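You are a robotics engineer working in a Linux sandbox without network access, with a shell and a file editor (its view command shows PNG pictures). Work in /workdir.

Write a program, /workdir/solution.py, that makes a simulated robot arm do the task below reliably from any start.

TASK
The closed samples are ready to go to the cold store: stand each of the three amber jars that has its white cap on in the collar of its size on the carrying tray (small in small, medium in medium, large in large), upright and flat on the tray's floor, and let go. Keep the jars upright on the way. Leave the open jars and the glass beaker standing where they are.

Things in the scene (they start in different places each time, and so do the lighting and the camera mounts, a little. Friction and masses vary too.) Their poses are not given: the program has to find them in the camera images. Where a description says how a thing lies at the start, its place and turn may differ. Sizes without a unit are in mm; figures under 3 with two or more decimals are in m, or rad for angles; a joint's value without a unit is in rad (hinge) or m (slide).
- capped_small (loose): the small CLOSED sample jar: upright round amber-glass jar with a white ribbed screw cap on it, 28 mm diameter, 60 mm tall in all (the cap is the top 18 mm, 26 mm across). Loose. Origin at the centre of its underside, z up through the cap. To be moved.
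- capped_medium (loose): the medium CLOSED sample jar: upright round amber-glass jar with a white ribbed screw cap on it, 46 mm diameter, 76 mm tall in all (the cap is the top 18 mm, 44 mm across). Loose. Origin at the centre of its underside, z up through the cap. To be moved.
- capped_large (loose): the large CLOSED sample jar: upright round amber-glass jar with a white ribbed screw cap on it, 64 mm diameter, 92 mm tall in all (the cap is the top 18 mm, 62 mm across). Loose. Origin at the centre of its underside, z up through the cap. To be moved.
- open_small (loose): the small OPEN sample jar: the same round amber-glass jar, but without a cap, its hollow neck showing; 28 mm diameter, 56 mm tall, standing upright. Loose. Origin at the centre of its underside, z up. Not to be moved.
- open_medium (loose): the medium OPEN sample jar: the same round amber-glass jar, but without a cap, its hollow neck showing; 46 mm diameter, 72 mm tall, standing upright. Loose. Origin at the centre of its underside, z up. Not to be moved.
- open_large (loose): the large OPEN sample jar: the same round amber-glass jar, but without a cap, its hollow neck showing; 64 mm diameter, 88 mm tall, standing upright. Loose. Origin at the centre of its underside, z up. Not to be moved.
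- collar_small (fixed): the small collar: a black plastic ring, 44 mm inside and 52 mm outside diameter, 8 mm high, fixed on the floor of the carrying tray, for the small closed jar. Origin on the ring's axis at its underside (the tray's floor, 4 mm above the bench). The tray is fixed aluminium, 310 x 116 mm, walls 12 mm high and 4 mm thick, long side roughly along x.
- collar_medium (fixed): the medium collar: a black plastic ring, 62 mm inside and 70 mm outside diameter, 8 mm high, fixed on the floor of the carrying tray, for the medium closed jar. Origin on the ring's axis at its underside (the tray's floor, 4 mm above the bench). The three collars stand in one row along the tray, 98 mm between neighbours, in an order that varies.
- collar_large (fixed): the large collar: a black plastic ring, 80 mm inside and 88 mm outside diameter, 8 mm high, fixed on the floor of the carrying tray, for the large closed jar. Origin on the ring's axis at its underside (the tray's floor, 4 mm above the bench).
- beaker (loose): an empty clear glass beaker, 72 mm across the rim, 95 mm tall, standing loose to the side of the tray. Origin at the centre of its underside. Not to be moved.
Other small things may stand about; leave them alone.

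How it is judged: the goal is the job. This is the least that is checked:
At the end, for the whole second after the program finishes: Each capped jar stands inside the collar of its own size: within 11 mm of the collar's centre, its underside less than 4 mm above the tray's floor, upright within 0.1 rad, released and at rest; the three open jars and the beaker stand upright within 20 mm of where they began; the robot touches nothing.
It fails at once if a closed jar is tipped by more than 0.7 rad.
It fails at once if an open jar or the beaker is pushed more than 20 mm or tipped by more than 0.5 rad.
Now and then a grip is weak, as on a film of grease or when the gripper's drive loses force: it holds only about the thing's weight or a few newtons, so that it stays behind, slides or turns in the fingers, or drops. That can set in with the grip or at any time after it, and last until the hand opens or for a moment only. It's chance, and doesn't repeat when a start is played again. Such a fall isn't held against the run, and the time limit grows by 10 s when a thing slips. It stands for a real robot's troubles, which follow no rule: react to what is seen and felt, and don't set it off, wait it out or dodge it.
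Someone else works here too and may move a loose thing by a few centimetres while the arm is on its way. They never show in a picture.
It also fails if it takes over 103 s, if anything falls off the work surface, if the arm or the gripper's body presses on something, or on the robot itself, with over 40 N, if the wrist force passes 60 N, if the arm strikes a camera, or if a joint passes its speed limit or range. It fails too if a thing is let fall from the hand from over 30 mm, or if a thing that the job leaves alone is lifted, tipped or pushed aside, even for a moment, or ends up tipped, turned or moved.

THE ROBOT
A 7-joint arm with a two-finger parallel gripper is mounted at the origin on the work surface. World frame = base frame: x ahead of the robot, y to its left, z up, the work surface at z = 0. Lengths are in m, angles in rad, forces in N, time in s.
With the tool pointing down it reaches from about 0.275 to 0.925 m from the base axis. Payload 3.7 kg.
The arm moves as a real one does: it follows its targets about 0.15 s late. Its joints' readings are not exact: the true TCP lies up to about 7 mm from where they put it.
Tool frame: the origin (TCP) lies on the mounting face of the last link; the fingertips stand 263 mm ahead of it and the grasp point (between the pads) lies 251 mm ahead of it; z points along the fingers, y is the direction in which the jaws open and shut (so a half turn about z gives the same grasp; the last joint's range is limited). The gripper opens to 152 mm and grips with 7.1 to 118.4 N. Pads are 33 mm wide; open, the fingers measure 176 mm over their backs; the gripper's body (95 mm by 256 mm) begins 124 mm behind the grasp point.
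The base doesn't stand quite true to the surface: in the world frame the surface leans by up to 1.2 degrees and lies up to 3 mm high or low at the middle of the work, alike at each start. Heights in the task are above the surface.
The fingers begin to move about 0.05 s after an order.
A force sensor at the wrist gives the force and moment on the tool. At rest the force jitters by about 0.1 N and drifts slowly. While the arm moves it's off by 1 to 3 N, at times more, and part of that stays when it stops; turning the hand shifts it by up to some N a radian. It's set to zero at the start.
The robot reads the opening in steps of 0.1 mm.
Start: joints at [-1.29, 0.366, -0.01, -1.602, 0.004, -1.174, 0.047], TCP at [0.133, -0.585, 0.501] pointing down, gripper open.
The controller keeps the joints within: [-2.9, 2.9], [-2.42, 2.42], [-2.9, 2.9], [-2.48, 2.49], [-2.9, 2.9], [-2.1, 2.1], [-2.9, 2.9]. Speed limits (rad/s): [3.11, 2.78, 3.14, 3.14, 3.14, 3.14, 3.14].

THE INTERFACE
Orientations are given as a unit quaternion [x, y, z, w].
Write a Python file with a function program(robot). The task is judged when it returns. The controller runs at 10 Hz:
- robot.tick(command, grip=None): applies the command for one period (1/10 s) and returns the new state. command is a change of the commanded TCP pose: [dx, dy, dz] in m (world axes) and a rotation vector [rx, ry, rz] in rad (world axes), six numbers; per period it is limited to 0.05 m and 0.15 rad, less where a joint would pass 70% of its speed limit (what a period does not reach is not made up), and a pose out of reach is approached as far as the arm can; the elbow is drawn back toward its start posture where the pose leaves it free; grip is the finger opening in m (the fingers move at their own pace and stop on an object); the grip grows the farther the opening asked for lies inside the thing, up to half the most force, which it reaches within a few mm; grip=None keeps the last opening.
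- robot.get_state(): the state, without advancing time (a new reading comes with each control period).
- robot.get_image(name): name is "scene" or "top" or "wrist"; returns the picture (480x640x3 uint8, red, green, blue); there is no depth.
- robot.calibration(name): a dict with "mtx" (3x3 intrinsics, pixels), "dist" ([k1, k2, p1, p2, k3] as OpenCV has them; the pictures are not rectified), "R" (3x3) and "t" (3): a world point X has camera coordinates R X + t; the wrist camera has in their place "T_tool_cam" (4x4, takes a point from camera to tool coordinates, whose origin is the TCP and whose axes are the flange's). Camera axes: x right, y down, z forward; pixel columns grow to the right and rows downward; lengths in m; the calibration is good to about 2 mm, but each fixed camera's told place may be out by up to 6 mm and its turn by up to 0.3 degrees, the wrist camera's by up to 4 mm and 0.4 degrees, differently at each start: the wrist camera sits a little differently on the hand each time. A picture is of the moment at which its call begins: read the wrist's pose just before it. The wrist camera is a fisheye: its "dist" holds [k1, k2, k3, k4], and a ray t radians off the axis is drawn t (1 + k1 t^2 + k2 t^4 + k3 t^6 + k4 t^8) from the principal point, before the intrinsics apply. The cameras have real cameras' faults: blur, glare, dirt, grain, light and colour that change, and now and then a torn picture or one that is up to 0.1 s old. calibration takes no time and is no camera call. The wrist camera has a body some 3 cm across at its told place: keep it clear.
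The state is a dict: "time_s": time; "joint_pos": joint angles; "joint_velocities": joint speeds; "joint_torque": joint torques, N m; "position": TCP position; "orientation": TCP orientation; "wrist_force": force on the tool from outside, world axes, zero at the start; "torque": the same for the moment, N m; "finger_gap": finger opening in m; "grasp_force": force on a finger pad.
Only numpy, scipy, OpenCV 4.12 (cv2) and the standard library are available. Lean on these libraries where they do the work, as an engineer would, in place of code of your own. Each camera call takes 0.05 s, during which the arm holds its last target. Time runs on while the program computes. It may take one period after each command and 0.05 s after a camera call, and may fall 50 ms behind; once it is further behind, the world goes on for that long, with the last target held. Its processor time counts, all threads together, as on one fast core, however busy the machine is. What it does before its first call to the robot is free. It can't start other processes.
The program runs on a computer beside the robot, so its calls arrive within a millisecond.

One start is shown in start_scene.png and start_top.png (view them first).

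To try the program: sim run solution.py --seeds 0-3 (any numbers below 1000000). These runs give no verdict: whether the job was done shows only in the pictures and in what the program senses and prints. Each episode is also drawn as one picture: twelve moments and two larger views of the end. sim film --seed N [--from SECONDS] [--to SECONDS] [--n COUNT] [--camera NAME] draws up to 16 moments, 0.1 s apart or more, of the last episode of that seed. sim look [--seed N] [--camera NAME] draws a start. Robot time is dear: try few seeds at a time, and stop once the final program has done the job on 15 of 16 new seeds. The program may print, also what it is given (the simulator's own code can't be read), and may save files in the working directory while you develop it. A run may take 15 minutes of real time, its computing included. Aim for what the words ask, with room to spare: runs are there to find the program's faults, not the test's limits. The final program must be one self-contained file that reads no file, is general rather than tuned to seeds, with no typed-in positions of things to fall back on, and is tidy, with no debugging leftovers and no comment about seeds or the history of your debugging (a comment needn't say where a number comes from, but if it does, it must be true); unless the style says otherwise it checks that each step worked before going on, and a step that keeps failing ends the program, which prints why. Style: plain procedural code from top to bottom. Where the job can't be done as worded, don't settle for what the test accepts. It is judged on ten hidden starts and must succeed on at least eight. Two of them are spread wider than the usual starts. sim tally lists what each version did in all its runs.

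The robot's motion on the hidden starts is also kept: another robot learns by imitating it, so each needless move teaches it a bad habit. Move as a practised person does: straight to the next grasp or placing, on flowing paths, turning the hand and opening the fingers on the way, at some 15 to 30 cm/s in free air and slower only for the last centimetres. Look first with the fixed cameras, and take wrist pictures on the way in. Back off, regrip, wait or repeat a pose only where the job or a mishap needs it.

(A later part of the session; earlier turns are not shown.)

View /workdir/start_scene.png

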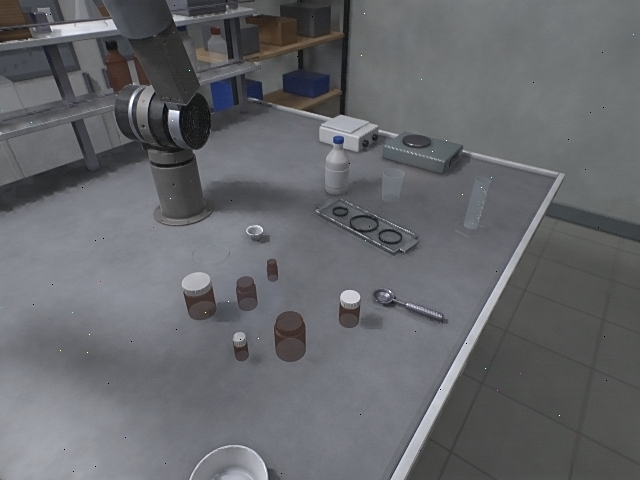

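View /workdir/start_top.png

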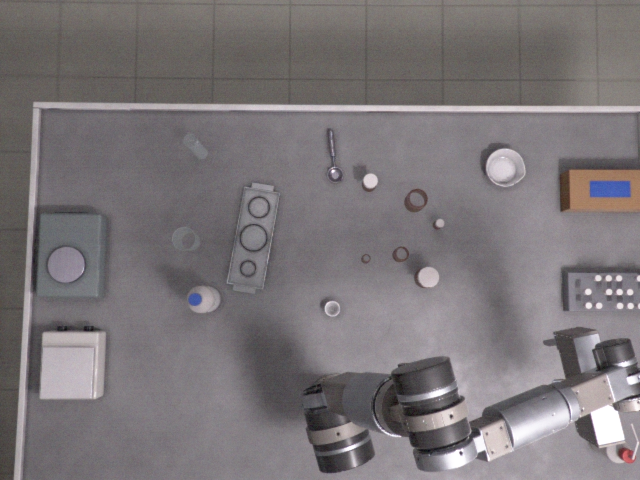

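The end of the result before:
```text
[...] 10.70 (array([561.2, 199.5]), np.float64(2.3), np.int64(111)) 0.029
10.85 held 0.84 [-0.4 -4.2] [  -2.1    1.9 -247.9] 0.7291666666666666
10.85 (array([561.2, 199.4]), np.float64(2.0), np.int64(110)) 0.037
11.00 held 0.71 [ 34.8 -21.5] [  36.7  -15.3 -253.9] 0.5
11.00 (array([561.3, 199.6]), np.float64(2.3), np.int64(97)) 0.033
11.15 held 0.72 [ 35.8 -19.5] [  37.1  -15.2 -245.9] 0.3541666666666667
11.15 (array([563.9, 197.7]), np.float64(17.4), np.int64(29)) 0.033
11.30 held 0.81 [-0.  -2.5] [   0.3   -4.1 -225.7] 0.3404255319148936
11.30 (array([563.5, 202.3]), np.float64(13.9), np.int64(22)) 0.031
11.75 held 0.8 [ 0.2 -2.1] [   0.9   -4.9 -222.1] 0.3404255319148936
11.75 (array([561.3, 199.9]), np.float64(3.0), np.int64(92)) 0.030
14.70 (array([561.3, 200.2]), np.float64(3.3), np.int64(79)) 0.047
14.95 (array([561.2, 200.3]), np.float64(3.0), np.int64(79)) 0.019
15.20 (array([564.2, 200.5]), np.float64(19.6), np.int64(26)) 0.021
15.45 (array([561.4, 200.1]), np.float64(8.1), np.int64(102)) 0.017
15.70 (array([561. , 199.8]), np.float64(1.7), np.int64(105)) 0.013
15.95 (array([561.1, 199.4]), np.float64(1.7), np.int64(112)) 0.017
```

```bash
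cd /workdir; cat > solution.py <<'E'
"""Stand the three capped jars in their collars on the carrying tray.

The fixed cameras find the jars, the collars and anything tall. The wrist camera corrects each
grasp and each placing on the way in, and the wrist force tells when a jar stands on the tray.
Lengths are in m, angles in rad; the hand's place is that of its fingertips.
"""
import itertools
from types import SimpleNamespace

import cv2
import numpy as np
from scipy.optimize import least_squares
from scipy.spatial.transform import Rotation

cv2.setNumThreads(1)

# The things
SIZES = ("small", "medium", "large")
RADIUS = {"small": 0.014, "medium": 0.023, "large": 0.032}
HEIGHT = {"small": 0.060, "medium": 0.076, "large": 0.092}
CAP_DEPTH, CAP_INSET = 0.018, 0.0005
COLLAR_RADIUS = {"small": 0.024, "medium": 0.033, "large": 0.042}  # to the middle of the ring
COLLAR_PITCH, COLLAR_PLAY = 0.098, 0.008
TRAY_FLOOR, COLLAR_LEVEL = 0.004, 0.008
LOW_CLUTTER, TALL_LEVEL, TALL_CLUTTER = 0.045, 0.15, 0.20
BENCH = np.array([0.0, -0.012, -0.003])  # the bench lies at z = BENCH . (x, y, 1)

# The hand
TIP = 0.263
TIP_HEIGHT = {"small": 0.024, "medium": 0.034, "large": 0.046}  # above a held jar's underside
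FINGER_THICKNESS, FINGER_HALF_WIDTH = 0.021, 0.021
BODY_HALF = np.array([0.048, 0.128])
PICK_PLAY, RELEASE_PLAY, SQUEEZE = 0.013, 0.007, 0.005  # each side of the jar
MAX_TWIST = 2.55  # of the hand from the arm's plane, inside the last joint's range

# The motion
PERIOD = 0.1
SPEED, CLIMB, TOUCH_SPEED, ACCEL = 0.27, 0.20, 0.011, 0.75
TURN_SPEED, TURN_ACCEL = 0.95, 3.0
HEADROOM, ARCH = 0.016, 0.028
TOUCH_BAND, TOUCH_FORCE, BUMP_FORCE = 0.005, 2.5, 12.0
TRIES = 4


class GiveUp(Exception):
    """A step keeps failing; the text says why."""


# ---------------------------------------------------------------- pictures

def make_view(image, calibration, world_to_camera):
    """A picture's brightness and amber tint, with the camera that took it."""
    gray = cv2.cvtColor(image, cv2.COLOR_RGB2GRAY).astype(np.float32)
    log_rgb = cv2.LUT(cv2.medianBlur(image, 3), np.log(np.arange(256, dtype=np.float32) + 12))
    R, t = world_to_camera[:3, :3], world_to_camera[:3, 3]
    return SimpleNamespace(
        gray=gray, light=cv2.log(gray + 12), amber=cv2.transform(log_rgb, np.array([[1, -0.5, -0.5]])),
        K=calibration["mtx"], dist=calibration["dist"], R=R, t=t, eye=-R.T @ t,
        lens=cv2.fisheye if "T_tool_cam" in calibration else cv2)


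def fixed_view(robot, name):
    """A view from a fixed camera: the median of three pictures, against grain and tearing."""
    calibration = robot.calibration(name)
    a, b, c = (robot.get_image(name) for _ in range(3))
    image = np.maximum(np.minimum(a, b), np.minimum(np.maximum(a, b), c))
    return make_view(image, calibration, np.column_stack([calibration["R"], calibration["t"]]))


def wrist_view(robot, arm):
    """A view from the wrist camera, with the hand's pose at that moment."""
    calibration = robot.calibration("wrist")
    tool = np.eye(4)
    tool[:3, :3] = Rotation.from_quat(arm.state["orientation"]).as_matrix()
    tool[:3, 3] = arm.state["position"]
    view = make_view(robot.get_image("wrist"), calibration, np.linalg.inv(tool @ calibration["T_tool_cam"]))
    view.tool, view.gap = tool, arm.state["finger_gap"]
    return view


def bench(xy):
    return float(BENCH @ [xy[0], xy[1], 1.0])


def make_grid(centre, half, cell):
    """A level grid of cells about a point: rows run along x, columns along y."""
    count = np.ceil(np.broadcast_to(half, 2) / cell).astype(int)
    xs, ys = (centre[i] + cell * np.arange(-count[i], count[i] + 1) for i in (0, 1))
    return SimpleNamespace(xs=xs, ys=ys, cell=cell)


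def distance_map(grid, xy):
    return np.hypot(grid.xs[:, None] - xy[0], grid.ys - xy[1]).astype(np.float32)


def plan(view, channel, grid, height):
    """The picture laid out on the grid, in the plane at a height above the bench."""
    corner = [grid.xs[0], grid.ys[0], height + bench((grid.xs[0], grid.ys[0]))]
    column, row = grid.cell * np.array([[0, 1, BENCH[1]], [1, 0, BENCH[0]]])
    to_ray = np.column_stack([view.R @ column, view.R @ row, view.R @ corner + view.t])
    u, v = view.lens.initUndistortRectifyMap(view.K, view.dist, np.eye(3), np.linalg.inv(to_ray),
                                             (len(grid.ys), len(grid.xs)), cv2.CV_32FC1)
    return cv2.remap(channel, u, v, cv2.INTER_LINEAR, borderMode=cv2.BORDER_REPLICATE)


def edge_directions(patch, faint, blur=1.0):
    """Gradients of unit length, but shorter where they are fainter than `faint` or the grain."""
    patch = cv2.GaussianBlur(patch, (0, 0), blur)
    gx, gy = (cv2.Sobel(patch, cv2.CV_32F, i, 1 - i, scale=1 / 8) for i in (1, 0))
    size = cv2.magnitude(gx, gy)
    size = np.sqrt(size * size + max(faint, 2.5 * float(np.median(size[::4, ::4]))) ** 2)
    return gx / size, gy / size


def disc_score(edges, radius):
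    """For each cell, how fully a circle about it (radius in cells) is an edge, brighter inside."""
    n = int(radius + 2.5)
    y, x = np.mgrid[-n:n + 1, -n:n + 1].astype(np.float32)
    r = np.hypot(x, y) + 1e-6
    weight = np.exp(-(r - radius) ** 2)
    weight /= -weight.sum() * r
    return cv2.filter2D(edges[0], -1, weight * x) + cv2.filter2D(edges[1], -1, weight * y)


def above_background(patch, window):
    """A patch less its running median over a window (in cells)."""
    small = cv2.resize(patch, None, fx=0.25, fy=0.25, interpolation=cv2.INTER_AREA)
    low, span = float(small.min()), float(np.ptp(small)) + 1e-6
    median = cv2.medianBlur(((small - low) * (255 / span)).astype(np.uint8), int(window / 4) | 1)
    return patch - cv2.resize(median.astype(np.float32) * (span / 255) + low, patch.shape[::-1])


def peaks(score, grid, count=1):
    """The best separate places on a score map, as (score, xy)."""
    score, found = score.astype(np.float32), []
    for _ in range(count):
        _, best, _, (j, i) = cv2.minMaxLoc(score)
        found.append((best, np.array([grid.xs[i], grid.ys[j]])))
        cv2.circle(score, (j, i), int(0.02 / grid.cell), -9, -1)
    return found


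def jar_score(view, grid, size, capped):
    """How much each cell looks like the place of an upright jar; about 1 for a clear one."""
    radius = RADIUS[size] / grid.cell
    if not capped:
        levels = (0.0, HEIGHT[size] - CAP_DEPTH)
        return sum(disc_score(edge_directions(plan(view, view.amber, grid, z), 0.012), radius) for z in levels)
    light = plan(view, view.light, grid, HEIGHT[size])
    outline = disc_score(edge_directions(light, 0.012), radius - CAP_INSET / grid.cell)
    core = np.ones((int(radius) | 1,) * 2, np.uint8)
    white = cv2.erode(cv2.blur(above_background(light, 0.15 / grid.cell), (3, 3)), core)
    return 0.75 * outline + 0.25 * np.clip(white / 0.15, -1, 1)


def collar_score(view, grid, size):
    """How much each cell looks like the centre of a thin dark ring."""
    edges = edge_directions(plan(view, view.light, grid, COLLAR_LEVEL), 0.02, blur=0.6)
    inner, outer = (COLLAR_RADIUS[size] + np.array([-0.0035, 0.0035])) / grid.cell
    return np.minimum(disc_score(edges, inner), -disc_score(edges, outer))


# ---------------------------------------------------------------- the survey with the fixed cameras

def find_collars(top, grid):
    """The best three rings that stand in a row at the right spacing, as {size: xy}."""
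    best, collars = 1.2, None
    for trio in itertools.product(*(peaks(collar_score(top, grid, size), grid, 4) for size in SIZES)):
        points = np.array([xy for _, xy in trio])
        middle = points.mean(axis=0)
        along = max(points - middle, key=np.linalg.norm)
        along = along / (np.linalg.norm(along) + 1e-9)
        rank = np.argsort(np.argsort(points @ along)) - 1
        row = middle + COLLAR_PITCH * rank[:, None] * along
        score = sum(s for s, _ in trio)
        if np.abs(points - row).max() < 0.008 and score > best:
            best, collars = score, dict(zip(SIZES, row))
    return collars


def find_jar(top, scene, grid, size, capped, taken):
    """A jar proposed by the top camera and backed by the scene camera, away from taken places."""
    choices = []
    for score, xy in peaks(jar_score(top, grid, size, capped), grid, 8):
        if any(np.linalg.norm(xy - other) < RADIUS[size] + radius - 0.01 for other, radius in taken):
            continue
        near = make_grid(xy, RADIUS[size] + 0.035, grid.cell)
        tint = above_background(plan(scene, scene.amber, near, 0.012), 0.2 / grid.cell)
        backing = jar_score(scene, near, size, capped) + 0.4 * np.clip(cv2.blur(tint, (5, 5)) / 0.1, 0, 1)
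        backed, seen = peaks(np.where(distance_map(near, xy) < 0.026, backing, -1), near)[0]
        choices.append((score + 0.5 * backed, (xy + seen) / 2 if backed > 1.0 else xy))
    return max(choices, key=lambda choice: choice[0], default=(0.0, None))


def find_tall_things(top, scene, grid):
    """Places where both cameras see an outline at the height of the gripper's body."""
    agree = True
    for view in (top, scene):
        outline = cv2.magnitude(*edge_directions(plan(view, view.light, grid, TALL_LEVEL), 0.03)) > 0.7
        agree &= cv2.dilate(outline.astype(np.uint8), np.ones((5, 5), np.uint8)) > 0
    i, j = np.nonzero(agree[::3, ::3])
    return np.column_stack([grid.xs[3 * i], grid.ys[3 * j]])


def survey(robot):
    """Find the collars, the six jars and the tall things within the arm's reach."""
    grid = make_grid((0.54, 0.0), np.array([0.39, 0.66]), 0.003)
    for _ in range(TRIES):
        top, scene = fixed_view(robot, "top"), fixed_view(robot, "scene")
        collars = find_collars(top, grid)
        if collars is None:
            missing = "the three collars"
            continue
        jars, missing = [], None
        taken = [(collars[size], COLLAR_RADIUS[size]) for size in SIZES]
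        for capped, size in itertools.product((True, False), reversed(SIZES)):
            score, xy = find_jar(top, scene, grid, size, capped, taken)
            print(capped, size, round(score, 2), xy) #DBG
            if score > 0.75:
                jars.append(SimpleNamespace(size=size, capped=capped, xy=xy))
                taken.append((xy, RADIUS[size]))
            elif capped:
                missing = f"the {size} capped jar"
        if missing is None:
            return SimpleNamespace(jars=jars, collars=collars, tall=find_tall_things(top, scene, grid))
    raise GiveUp(f"the fixed cameras cannot find {missing}")
E
cat > t5.py <<'E'
import solution as S, pickle, time, numpy as np, cv2, sys
np.set_printoptions(precision=3,suppress=True,linewidth=200)
class R:
    def __init__(s,d): s.d=d;s.k=0
    def calibration(s,n): return s.d[n][0]
    def get_image(s,n): s.k+=1; return s.d[n][1][s.k%len(s.d[n][1])]
omax=max
def mx(c,**k):
    if 'default' in k: print('      ',' '.join('%.2f'%a[0] for a in sorted(c,key=lambda a:-a[0])),end=' ')
    return omax(c,**k)
S.max=lambda *a,**k: mx(*a,**k) if k else omax(*a)
ims=[]
for i in range(12):
    d=pickle.load(open('d/p%d.pkl'%i,'rb'));print('--',i);t=time.process_time();w=S.survey(R(d));print(time.process_time()-t)
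    v=S.fixed_view(R(d),'top');g=S.make_grid((.54,0),np.array([.39,.66]),.003)
    im=cv2.cvtColor(S.plan(v,v.gray,g,.1).astype(np.uint8),cv2.COLOR_GRAY2BGR)
    px=lambda p:(int(round((p[1]-g.ys[0])/.003)),int(round((p[0]-g.xs[0])/.003)))
    for j in w.jars: cv2.circle(im,px(j.xy),int(S.RADIUS[j.size]/.003)+2,(0,255,0) if j.capped else (0,255,255))
    for s,c in w.collars.items(): cv2.circle(im,px(c),2,(255,0,0),-1)
    for p in w.tall: cv2.circle(im,px(p),1,(0,0,255),-1)
    ims.append(im[::-1,::-1])
cv2.imwrite('m.png',np.vstack([np.hstack(ims[i:i+3]) for i in (0,3,6,9)]))
E
python3 t5.py
```

View /workdir/m.png

```text
-- 0
       1.66 0.94 0.77 0.72 0.68 0.51 True large 1.66 [ 0.534 -0.162]
       1.62 1.06 1.05 0.85 True medium 1.62 [ 0.435 -0.178]
       1.65 1.28 0.98 0.97 0.93 0.91 True small 1.65 [ 0.378 -0.208]
       1.82 1.39 1.30 1.26 0.61 0.56 False large 1.82 [ 0.669 -0.276]
       1.84 1.15 1.14 1.06 False medium 1.84 [ 0.594 -0.003]
       1.77 1.35 False small 1.77 [ 0.508 -0.107]
0.992625651
-- 1
       1.67 0.87 0.66 0.64 0.60 0.58 0.56 True large 1.67 [ 0.341 -0.398]
       1.68 0.98 0.88 0.86 0.85 True medium 1.68 [ 0.665 -0.144]
       1.66 1.20 1.08 0.95 0.92 True small 1.66 [ 0.554 -0.143]
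       2.00 1.62 1.52 1.26 0.78 0.77 False large 2.0 [ 0.599 -0.342]
       2.04 1.31 False medium 2.04 [ 0.422 -0.159]
       2.36 1.66 False small 2.36 [ 0.458 -0.045]
0.937141022
-- 2
       1.67 0.86 0.85 0.79 0.75 0.69 0.67 True large 1.67 [ 0.627 -0.292]
       1.68 1.11 1.10 1.06 True medium 1.68 [ 0.569 -0.12 ]
       1.68 1.14 1.13 1.02 0.97 0.96 True small 1.68 [ 0.564 -0.433]
       1.91 1.66 1.40 1.23 1.22 False large 1.91 [ 0.619 -0.015]
       2.03 1.52 1.40 1.33 0.65 False medium 2.03 [ 0.648 -0.198]
       2.19 1.38 False small 2.19 [ 0.431 -0.017]
0.9228205259999998
-- 3
       1.68 0.96 0.86 0.79 0.76 0.74 0.73 True large 1.68 [ 0.453 -0.309]
       1.67 1.15 1.12 1.09 0.84 True medium 1.67 [ 0.564 -0.247]
       1.67 1.24 1.14 1.06 1.05 1.01 0.99 True small 1.67 [ 0.552 -0.134]
       1.77 1.44 1.07 0.76 0.69 0.66 False large 1.77 [ 0.618 -0.046]
       1.92 1.45 1.05 1.02 False medium 1.92 [ 0.653 -0.224]
       2.27 False small 2.27 [ 0.461 -0.392]
0.9350984689999997
-- 4
       1.65 1.06 0.89 0.87 0.85 0.61 0.55 True large 1.65 [ 0.552 -0.402]
       1.67 1.21 1.10 0.93 0.91 True medium 1.67 [ 0.624 -0.158]
       1.66 1.25 1.18 1.08 0.96 0.94 0.89 True small 1.66 [ 0.377 -0.216]
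       1.84 1.53 1.16 0.81 0.73 0.71 False large 1.84 [ 0.607 -0.062]
       1.98 1.53 1.39 1.28 False medium 1.98 [ 0.587 -0.321]
       2.27 1.80 False small 2.27 [ 0.47  -0.057]
0.7986717949999997
-- 5
       1.68 0.92 0.85 0.74 0.70 0.69 0.63 True large 1.68 [ 0.564 -0.375]
       1.68 1.04 0.99 0.96 0.92 0.83 True medium 1.68 [ 0.596 -0.178]
       1.67 1.13 1.10 1.06 1.04 1.02 0.96 True small 1.67 [ 0.641 -0.017]
       1.71 1.54 1.07 False large 1.71 [ 0.486 -0.204]
       1.87 1.29 1.12 0.87 False medium 1.87 [ 0.441 -0.318]
       1.99 1.25 False small 1.99 [ 0.432 -0.045]
0.7733003089999997
-- 6
       1.59 0.76 0.71 0.69 0.64 0.60 0.56 True large 1.59 [0.56  0.054]
       1.66 1.04 1.03 0.97 0.91 0.81 True medium 1.66 [ 0.617 -0.235]
       1.63 1.11 0.97 0.95 0.92 0.91 0.86 True small 1.63 [ 0.483 -0.426]
       1.88 1.54 1.41 0.79 0.78 0.73 False large 1.88 [ 0.684 -0.159]
       1.98 1.43 1.42 1.01 0.84 False medium 1.98 [ 0.648 -0.046]
       2.24 1.40 False small 2.24 [ 0.456 -0.217]
0.799592659
-- 7
       1.68 1.11 1.02 0.98 0.96 0.88 0.64 True large 1.68 [ 0.477 -0.078]
       1.67 1.18 1.14 0.93 True medium 1.67 [ 0.608 -0.373]
       1.66 1.20 1.14 1.04 0.95 0.82 True small 1.66 [ 0.608 -0.307]
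       1.71 1.47 1.10 0.96 0.81 0.74 False large 1.71 [ 0.605 -0.029]
       1.93 1.35 1.35 1.30 False medium 1.93 [ 0.429 -0.327]
       2.20 1.35 False small 2.2 [ 0.447 -0.23 ]
0.7992593760000002
-- 8
       1.68 1.20 1.10 1.00 0.88 0.80 0.77 True large 1.68 [ 0.367 -0.351]
       1.67 1.27 0.97 0.87 0.87 0.83 True medium 1.67 [ 0.538 -0.134]
       1.66 1.14 1.07 0.91 0.90 True small 1.66 [ 0.506 -0.05 ]
       1.96 1.61 1.55 1.05 0.86 False large 1.96 [ 0.653 -0.285]
       1.89 1.54 1.33 1.08 1.04 False medium 1.89 [ 0.438 -0.194]
       2.12 1.54 False small 2.12 [ 0.609 -0.181]
0.8311933979999999
-- 9
       1.67 0.83 0.75 0.68 0.66 0.58 0.58 True large 1.67 [ 0.429 -0.243]
       1.50 0.92 0.86 True medium 1.5 [ 0.488 -0.099]
       1.66 1.04 0.87 0.82 0.82 True small 1.66 [ 0.601 -0.297]
       1.91 1.58 1.39 1.23 1.21 1.07 0.63 False large 1.91 [ 0.631 -0.198]
       2.05 1.53 1.39 1.26 False medium 2.05 [ 0.479 -0.338]
       2.07 1.64 False small 2.07 [ 0.603 -0.104]
1.0300050709999997
-- 10
       1.67 0.93 0.89 0.82 0.71 0.67 0.66 True large 1.67 [ 0.619 -0.282]
       1.67 1.04 1.03 0.99 0.98 0.85 True medium 1.67 [ 0.498 -0.355]
       1.64 1.25 1.09 0.95 0.92 True small 1.64 [ 0.53  -0.213]
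       1.84 1.23 1.01 0.91 0.79 False large 1.84 [ 0.562 -0.035]
       2.13 1.49 0.80 False medium 2.13 [ 0.419 -0.006]
       2.23 1.47 False small 2.23 [ 0.416 -0.348]
1.0189581490000013
-- 11
       1.37 1.08 0.92 0.81 0.62 0.52 0.44 True large 1.37 [ 0.495 -0.33 ]
       1.30 1.02 1.01 0.99 0.94 0.68 True medium 1.3 [ 0.497 -0.141]
       1.06 1.04 1.04 0.96 0.92 0.91 0.84 True small 1.06 [0.906 0.225]
       1.90 1.60 1.31 1.10 0.58 0.52 0.48 False large 1.9 [ 0.462 -0.227]
       2.07 1.64 1.50 1.04 False medium 2.07 [ 0.609 -0.321]
       1.82 1.40 False small 1.82 [ 0.428 -0.091]
1.0783427429999985
```

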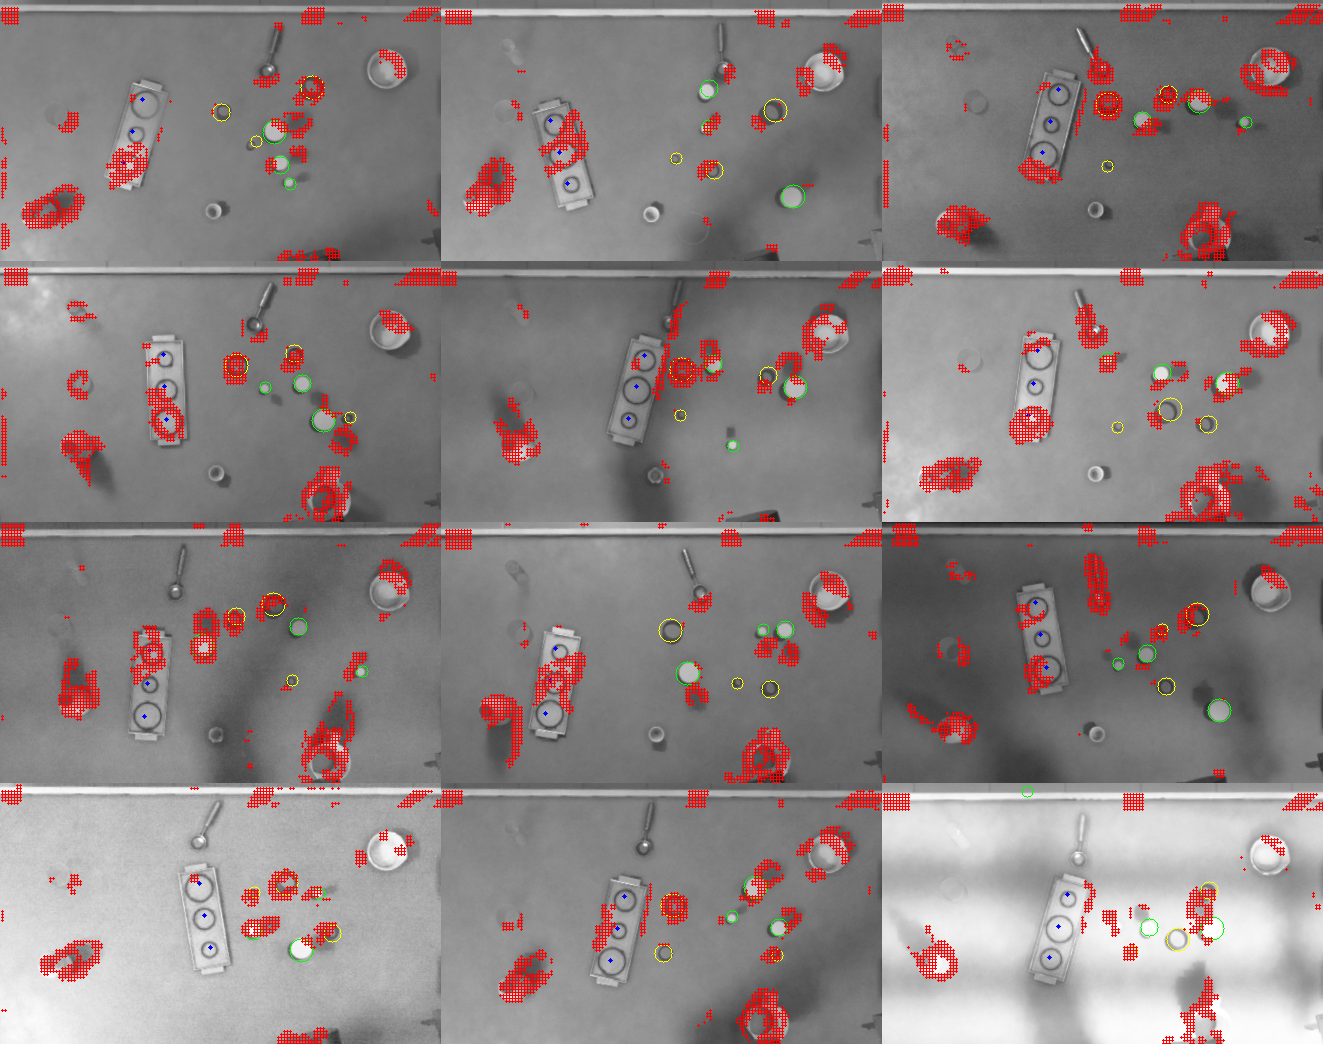

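```bash
cd /workdir; cat > t6.py <<'E'
import solution as S, pickle, numpy as np, cv2, cProfile,pstats
class R:
    def __init__(s,d): s.d=d;s.k=0
    def calibration(s,n): return s.d[n][0]
    def get_image(s,n): s.k+=1; return s.d[n][1][s.k%len(s.d[n][1])]
d=pickle.load(open('d/p7.pkl','rb'))
cProfile.run('S.survey(R(d))','p.prof');pstats.Stats('p.prof').sort_stats('tottime').print_stats(10)
g=S.make_grid((.33,0.05),np.array([.2,.55]),.003);rows=[]
V=[S.fixed_view(R(d),n) for n in('top','scene')]
for z in(.12,.14,.16,.18,.2,.22):
    a,b=[S.plan(v,v.gray,g,z) for v in V]; rows.append(np.clip(np.dstack([a,b,b])*1.5,0,255).astype(np.uint8)[::-1,::-1])
cv2.imwrite('m.png',cv2.resize(np.vstack([np.hstack(rows[i:i+2]) for i in(0,2,4)]),None,fx=2,fy=2))
d=pickle.load(open('d/p11.pkl','rb'))
cv2.imwrite('m2.png',np.hstack(d['top'][1])[:,:,::-1])
for i in range(12):
    d=pickle.load(open('d/p%d.pkl'%i,'rb'));print(i,[[int(x.mean()) for x in d[n][1]] for n in('top','scene','wrist')])
E
python3 t6.py
```

View /workdir/m.png

View /workdir/m2.png

```text
True large 1.68 [ 0.477 -0.078]
True medium 1.67 [ 0.6075 -0.3735]
True small 1.66 [ 0.6075 -0.3075]
False large 1.71 [ 0.6045 -0.0285]
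False medium 1.93 [ 0.429 -0.327]
False small 2.2 [ 0.447  -0.2295]
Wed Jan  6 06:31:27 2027    p.prof

         17271 function calls (17259 primitive calls) in 1.147 seconds

   Ordered by: internal time
   List reduced from 188 to 10 due to restriction <10>

   ncalls  tottime  percall  cumtime  percall filename:lineno(function)
      112    0.928    0.008    0.928    0.008 {filter2D}
        2    0.032    0.016    0.032    0.016 {LUT}
        2    0.022    0.011    0.088    0.044 /workdir/solution.py:62(fixed_view)
       84    0.017    0.000    0.017    0.000 {remap}
        2    0.015    0.007    0.015    0.007 {log}
        2    0.015    0.007    0.066    0.033 /workdir/solution.py:51(make_view)
       84    0.010    0.000    0.010    0.000 {initUndistortRectifyMap}
       55    0.007    0.000    0.007    0.000 {GaussianBlur}
       55    0.007    0.000    0.032    0.001 /workdir/solution.py:106(edge_directions)
       56    0.007    0.000    0.941    0.017 /workdir/solution.py:115(disc_score)


0 [[124, 126, 124], [108, 108, 135], [161, 139, 139]]
1 [[132, 132], [105, 65], [76, 77]]
2 [[107, 107], [109, 108], [98, 98]]
3 [[118, 117], [113, 113], [74, 74]]
4 [[107, 107], [146, 122], [111, 102]]
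5 [[149, 149], [74, 69], [65, 65]]
6 [[109, 111], [112, 128], [94, 104]]
7 [[117, 117], [93, 157], [82, 82]]
8 [[96, 96], [142, 126], [88, 88]]
9 [[178, 181], [105, 135], [96, 72]]
10 [[127, 128], [99, 116], [100, 127]]
11 [[193, 197], [55, 120], [114, 115]]
```

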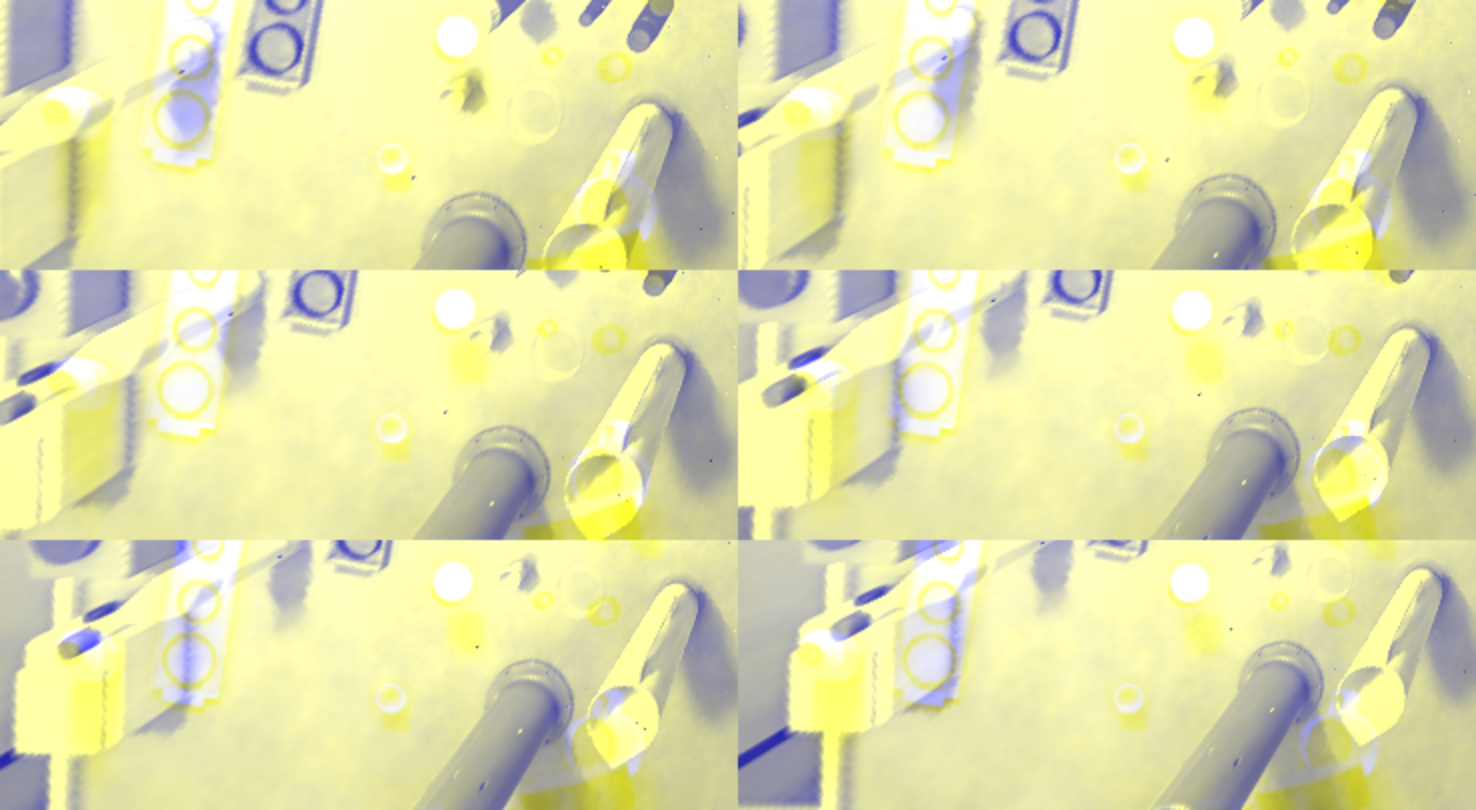

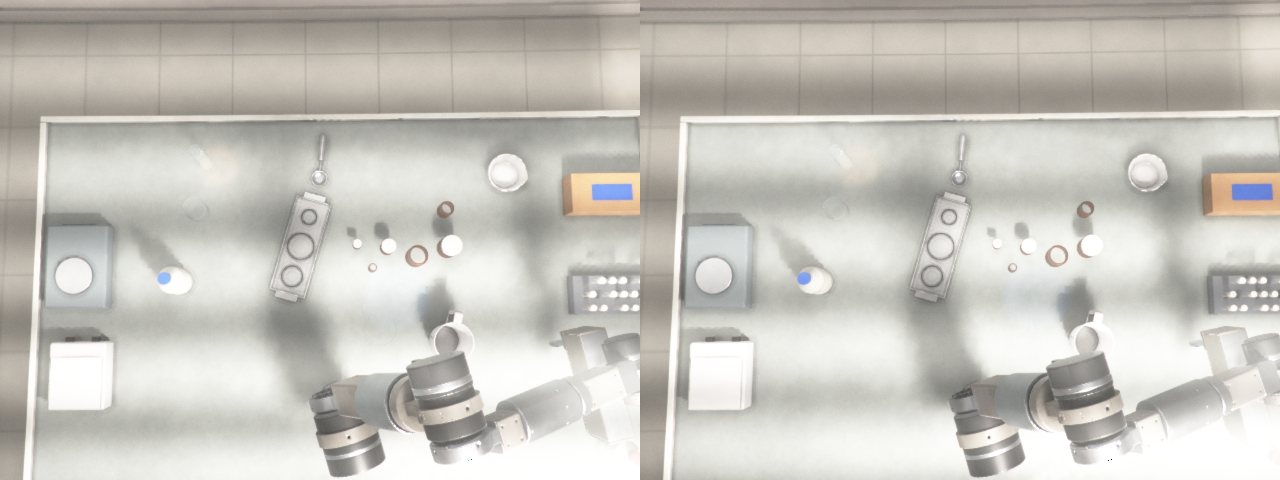

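```bash
cd /workdir; python3 - <<'E'
s=open('solution.py').read()
def rep(a,b,new):
    global s
    i=s.index(a); j=s.index(b,i) if b else len(s)
    s=s[:i]+new+s[j:]
s=s.replace("from scipy.spatial","from scipy.signal import fftconvolve\nfrom scipy.spatial")
rep('def fixed_view','def wrist_view','''def fixed_view(robot, name):
    """A view from a fixed camera: the mean of three pictures, against grain and flicker."""
    calibration = robot.calibration(name)
    image = sum(robot.get_image(name).astype(np.uint16) for _ in range(3)) // 3
    return make_view(image.astype(np.uint8), calibration, np.column_stack([calibration["R"], calibration["t"]]))


''')
rep('def edge_directions','def above_background','''def edge_directions(patch, faint, blur=1.0):
    """Gradients as complex numbers of unit length, shorter where fainter than `faint` or the grain."""
    patch = cv2.GaussianBlur(patch, (0, 0), blur)
    gx, gy = (cv2.Sobel(patch, cv2.CV_32F, i, 1 - i, scale=1 / 8) for i in (1, 0))
    size = cv2.magnitude(gx, gy)
    size = np.sqrt(size * size + max(faint, 2.5 * float(np.median(size[::4, ::4]))) ** 2)
    return cv2.merge([gx / size, gy / size]).view(np.complex64)[..., 0]


def disc_score(edges, radius):
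    """For each cell, how fully a circle about it (radius in cells) is an edge, brighter inside."""
    n = int(radius + 2.5)
    y, x = np.mgrid[-n:n + 1, -n:n + 1]
    r = np.hypot(x, y) + 1e-6
    weight = np.exp(-(r - radius) ** 2)
    kernel = weight / weight.sum() * (x - 1j * y) / r
    return fftconvolve(edges, kernel.astype(np.complex64), "same").real


''')
rep('def find_jar(','def survey','''def find_jar(top, scene, scene_tint, grid, size, capped, taken):
    """The place, not yet taken, where the two cameras best agree on a jar, as (score, xy)."""
    from_top = jar_score(top, grid, size, capped)
    from_scene = jar_score(scene, grid, size, capped) + 0.4 * scene_tint
    mismatch = cv2.getStructuringElement(cv2.MORPH_ELLIPSE, (int(2 * CAMERA_MISMATCH / grid.cell) | 1,) * 2)
    score = from_top + 0.7 * cv2.dilate(from_scene, mismatch)
    for xy, radius in taken:
        score[distance_map(grid, xy) < RADIUS[size] + radius - 0.005] = 0
    best, xy = peaks(score, grid)[0]
    backing, seen = peaks(np.where(distance_map(grid, xy) < CAMERA_MISMATCH, from_scene, 0), grid)[0]
    print(capped, size, [round(p[0], 2) for p in peaks(score, grid, 3)], xy, round(backing, 2)) #DBG
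    return best, (xy + seen) / 2 if capped and backing > 1.1 else xy


def find_tall_things(top, scene, grid, low_things):
    """Places where both cameras see a sharp outline at the height of the gripper's body."""
    agree = np.ones((len(grid.xs), len(grid.ys)), np.uint8)
    for view in (top, scene):
        outline = np.abs(edge_directions(plan(view, view.light, grid, TALL_LEVEL), 0.035, blur=0.7)) > 0.7
        agree &= cv2.dilate(outline.astype(np.uint8), np.ones((5, 5), np.uint8))
    for xy, radius in low_things:
        agree[distance_map(grid, xy) < radius] = 0
    _, labels, stats, _ = cv2.connectedComponentsWithStats(agree)
    bulky = stats[labels, cv2.CC_STAT_AREA] * grid.cell ** 2 > 0.04 ** 2
    i, j = np.nonzero((agree & bulky)[::3, ::3])
    return np.column_stack([grid.xs[3 * i], grid.ys[3 * j]])


''')
rep('def survey',None,'''def survey(robot):
    """Find the collars, the six jars and the tall things within the arm's reach."""
    grid = make_grid((0.54, 0.0), np.array([0.37, 0.63]), 0.003)
    for _ in range(TRIES):
        top, scene = fixed_view(robot, "top"), fixed_view(robot, "scene")
        collars = find_collars(top, grid)
        if collars is None:
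            missing = "the three collars"
            continue
        tint = above_background(plan(scene, scene.amber, grid, 0.012), 0.25 / grid.cell)
        tint = np.clip(cv2.blur(tint, (5, 5)) / 0.1, 0, 1)
        jars, missing = [], None
        taken = [(collars[size], COLLAR_RADIUS[size]) for size in SIZES]
        for capped, size in itertools.product((True, False), reversed(SIZES)):
            score, xy = find_jar(top, scene, tint, grid, size, capped, taken)
            if score > 1.1:
                jars.append(SimpleNamespace(size=size, capped=capped, xy=xy))
                taken.append((xy, RADIUS[size]))
            elif capped:
                missing = f"the {size} capped jar"
        if missing is None:
            low_things = [(jar.xy, RADIUS[jar.size] + 0.045) for jar in jars]
            low_things += [(xy, 0.095) for xy in collars.values()]
            return SimpleNamespace(jars=jars, collars=collars, tray_rise=0.0,
                                   tall=find_tall_things(top, scene, grid, low_things))
    raise GiveUp(f"the fixed cameras cannot find {missing}")
''')
s=s.replace("# The hand\n","CAMERA_MISMATCH = 0.025  # between the two fixed cameras\n\n# The hand\n").replace("(x, y, 1)\n\nCAMERA","(x, y, 1)\nCAMERA")
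open('solution.py','w').write(s)
E
sed -i '/^omax/,/^S.max/d' t5.py; python3 t5.py
```

View /workdir/m.png

```text
-- 0
True large [1.94, 1.04, 1.03] [ 0.543 -0.165] 1.36
True medium [1.95, 1.38, 1.33] [ 0.444 -0.183] 1.38
True small [1.95, 1.51, 1.29] [ 0.387 -0.213] 1.38
False large [2.15, 1.6, 1.54] [ 0.675 -0.279] 1.56
False medium [2.1, 1.5, 1.35] [ 0.603 -0.012] 1.4
False small [2.04, 1.52, 1.44] [ 0.501 -0.096] 1.1
0.4269614960000001
-- 1
True large [1.96, 1.12, 0.91] [ 0.339 -0.393] 1.38
True medium [1.95, 1.24, 1.11] [ 0.663 -0.138] 1.38
True small [1.94, 1.34, 1.27] [ 0.552 -0.138] 1.36
False large [2.32, 1.93, 1.73] [ 0.597 -0.336] 1.64
False medium [2.37, 1.62, 1.54] [ 0.423 -0.156] 1.63
False small [2.7, 1.9, 1.87] [ 0.459 -0.045] 1.72
0.2503663569999999
-- 2
True large [1.97, 1.21, 1.06] [ 0.633 -0.294] 1.39
True medium [1.96, 1.39, 1.24] [ 0.576 -0.123] 1.39
True small [1.96, 1.36, 1.33] [ 0.57  -0.435] 1.39
False large [2.25, 1.88, 1.62] [ 0.627 -0.021] 1.63
False medium [2.4, 1.79, 1.67] [ 0.654 -0.201] 1.67
False small [2.61, 1.67, 1.66] [ 0.441 -0.024] 1.77
0.23317265799999998
-- 3
True large [1.96, 1.23, 1.17] [ 0.456 -0.315] 1.38
True medium [1.95, 1.41, 1.31] [ 0.567 -0.252] 1.37
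True small [1.95, 1.41, 1.4] [ 0.555 -0.138] 1.37
False large [2.05, 1.66, 1.3] [ 0.621 -0.054] 1.43
False medium [2.23, 1.64, 1.64] [ 0.654 -0.228] 1.57
False small [2.64, 1.96, 1.57] [ 0.462 -0.396] 1.74
0.24255057100000021
-- 4
True large [1.94, 1.16, 1.14] [ 0.552 -0.405] 1.36
True medium [1.96, 1.55, 1.42] [ 0.624 -0.162] 1.38
True small [1.94, 1.65, 1.53] [ 0.381 -0.219] 1.36
False large [2.15, 1.75, 1.42] [ 0.609 -0.069] 1.46
False medium [2.3, 1.85, 1.65] [ 0.588 -0.324] 1.58
False small [2.61, 2.0, 1.82] [ 0.477 -0.066] 1.71
0.24255999500000014
-- 5
True large [1.96, 1.13, 1.11] [ 0.564 -0.375] 1.38
True medium [1.95, 1.25, 1.23] [ 0.597 -0.18 ] 1.37
True small [1.95, 1.37, 1.35] [ 0.642 -0.018] 1.37
False large [1.98, 1.77, 1.3] [ 0.48  -0.195] 1.34
False medium [2.14, 1.58, 1.53] [ 0.444 -0.318] 1.43
False small [2.29, 1.76, 1.54] [ 0.441 -0.051] 1.57
0.29122458600000023
-- 6
True large [1.95, 1.07, 1.06] [0.561 0.048] 1.38
True medium [1.95, 1.19, 1.15] [ 0.618 -0.24 ] 1.38
True small [1.93, 1.36, 1.21] [ 0.486 -0.432] 1.35
False large [2.2, 1.77, 1.68] [ 0.684 -0.165] 1.49
False medium [2.28, 1.69, 1.66] [ 0.645 -0.042] 1.57
False small [2.57, 1.7, 1.66] [ 0.456 -0.222] 1.67
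0.2922354490000001
-- 7
True large [1.96, 1.31, 1.18] [ 0.483 -0.084] 1.38
True medium [1.96, 1.38, 1.32] [ 0.612 -0.378] 1.39
True small [1.94, 1.41, 1.35] [ 0.612 -0.312] 1.38
False large [1.99, 1.71, 1.3] [ 0.609 -0.036] 1.36
False medium [2.23, 1.65, 1.65] [ 0.438 -0.333] 1.58
False small [2.53, 1.5, 1.49] [ 0.456 -0.237] 1.69
0.29999517699999956
-- 8
True large [1.95, 1.44, 1.28] [ 0.366 -0.354] 1.37
True medium [1.95, 1.58, 1.45] [ 0.537 -0.135] 1.37
True small [1.93, 1.5, 1.34] [ 0.504 -0.051] 1.35
False large [2.28, 1.88, 1.8] [ 0.651 -0.288] 1.59
False medium [2.19, 1.8, 1.47] [ 0.438 -0.195] 1.51
False small [2.57, 1.82, 1.8] [ 0.609 -0.186] 1.69
0.2729798900000002
-- 9
True large [1.95, 1.11, 1.01] [ 0.438 -0.246] 1.39
True medium [1.73, 1.08, 1.05] [ 0.495 -0.102] 1.07
True small [1.94, 1.35, 1.34] [ 0.609 -0.3  ] 1.37
False large [2.2, 1.8, 1.64] [ 0.639 -0.201] 1.47
False medium [2.41, 1.79, 1.78] [ 0.489 -0.339] 1.68
False small [2.4, 1.68, 1.6] [ 0.609 -0.102] 1.49
0.26666045999999977
-- 10
True large [1.95, 1.1, 1.04] [ 0.618 -0.285] 1.37
True medium [1.95, 1.28, 1.22] [ 0.498 -0.357] 1.37
True small [1.93, 1.43, 1.37] [ 0.531 -0.216] 1.35
False large [2.14, 1.42, 1.33] [ 0.564 -0.042] 1.49
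False medium [2.45, 1.67, 1.4] [ 0.423 -0.015] 1.53
False small [2.58, 1.97, 1.5] [ 0.42  -0.351] 1.69
0.3358091519999995
-- 11
True large [1.77, 1.25, 1.16] [ 0.495 -0.33 ] 1.39
True medium [1.72, 1.27, 1.22] [ 0.495 -0.141] 1.33
True small [1.74, 1.34, 1.31] [ 0.507 -0.045] 1.38
False large [2.21, 1.89, 1.59] [ 0.465 -0.228] 1.58
False medium [2.43, 1.99, 1.85] [ 0.609 -0.321] 1.77
False small [2.02, 1.91, 1.54] [ 0.432 -0.093] 1.1
0.32343712700000005
```

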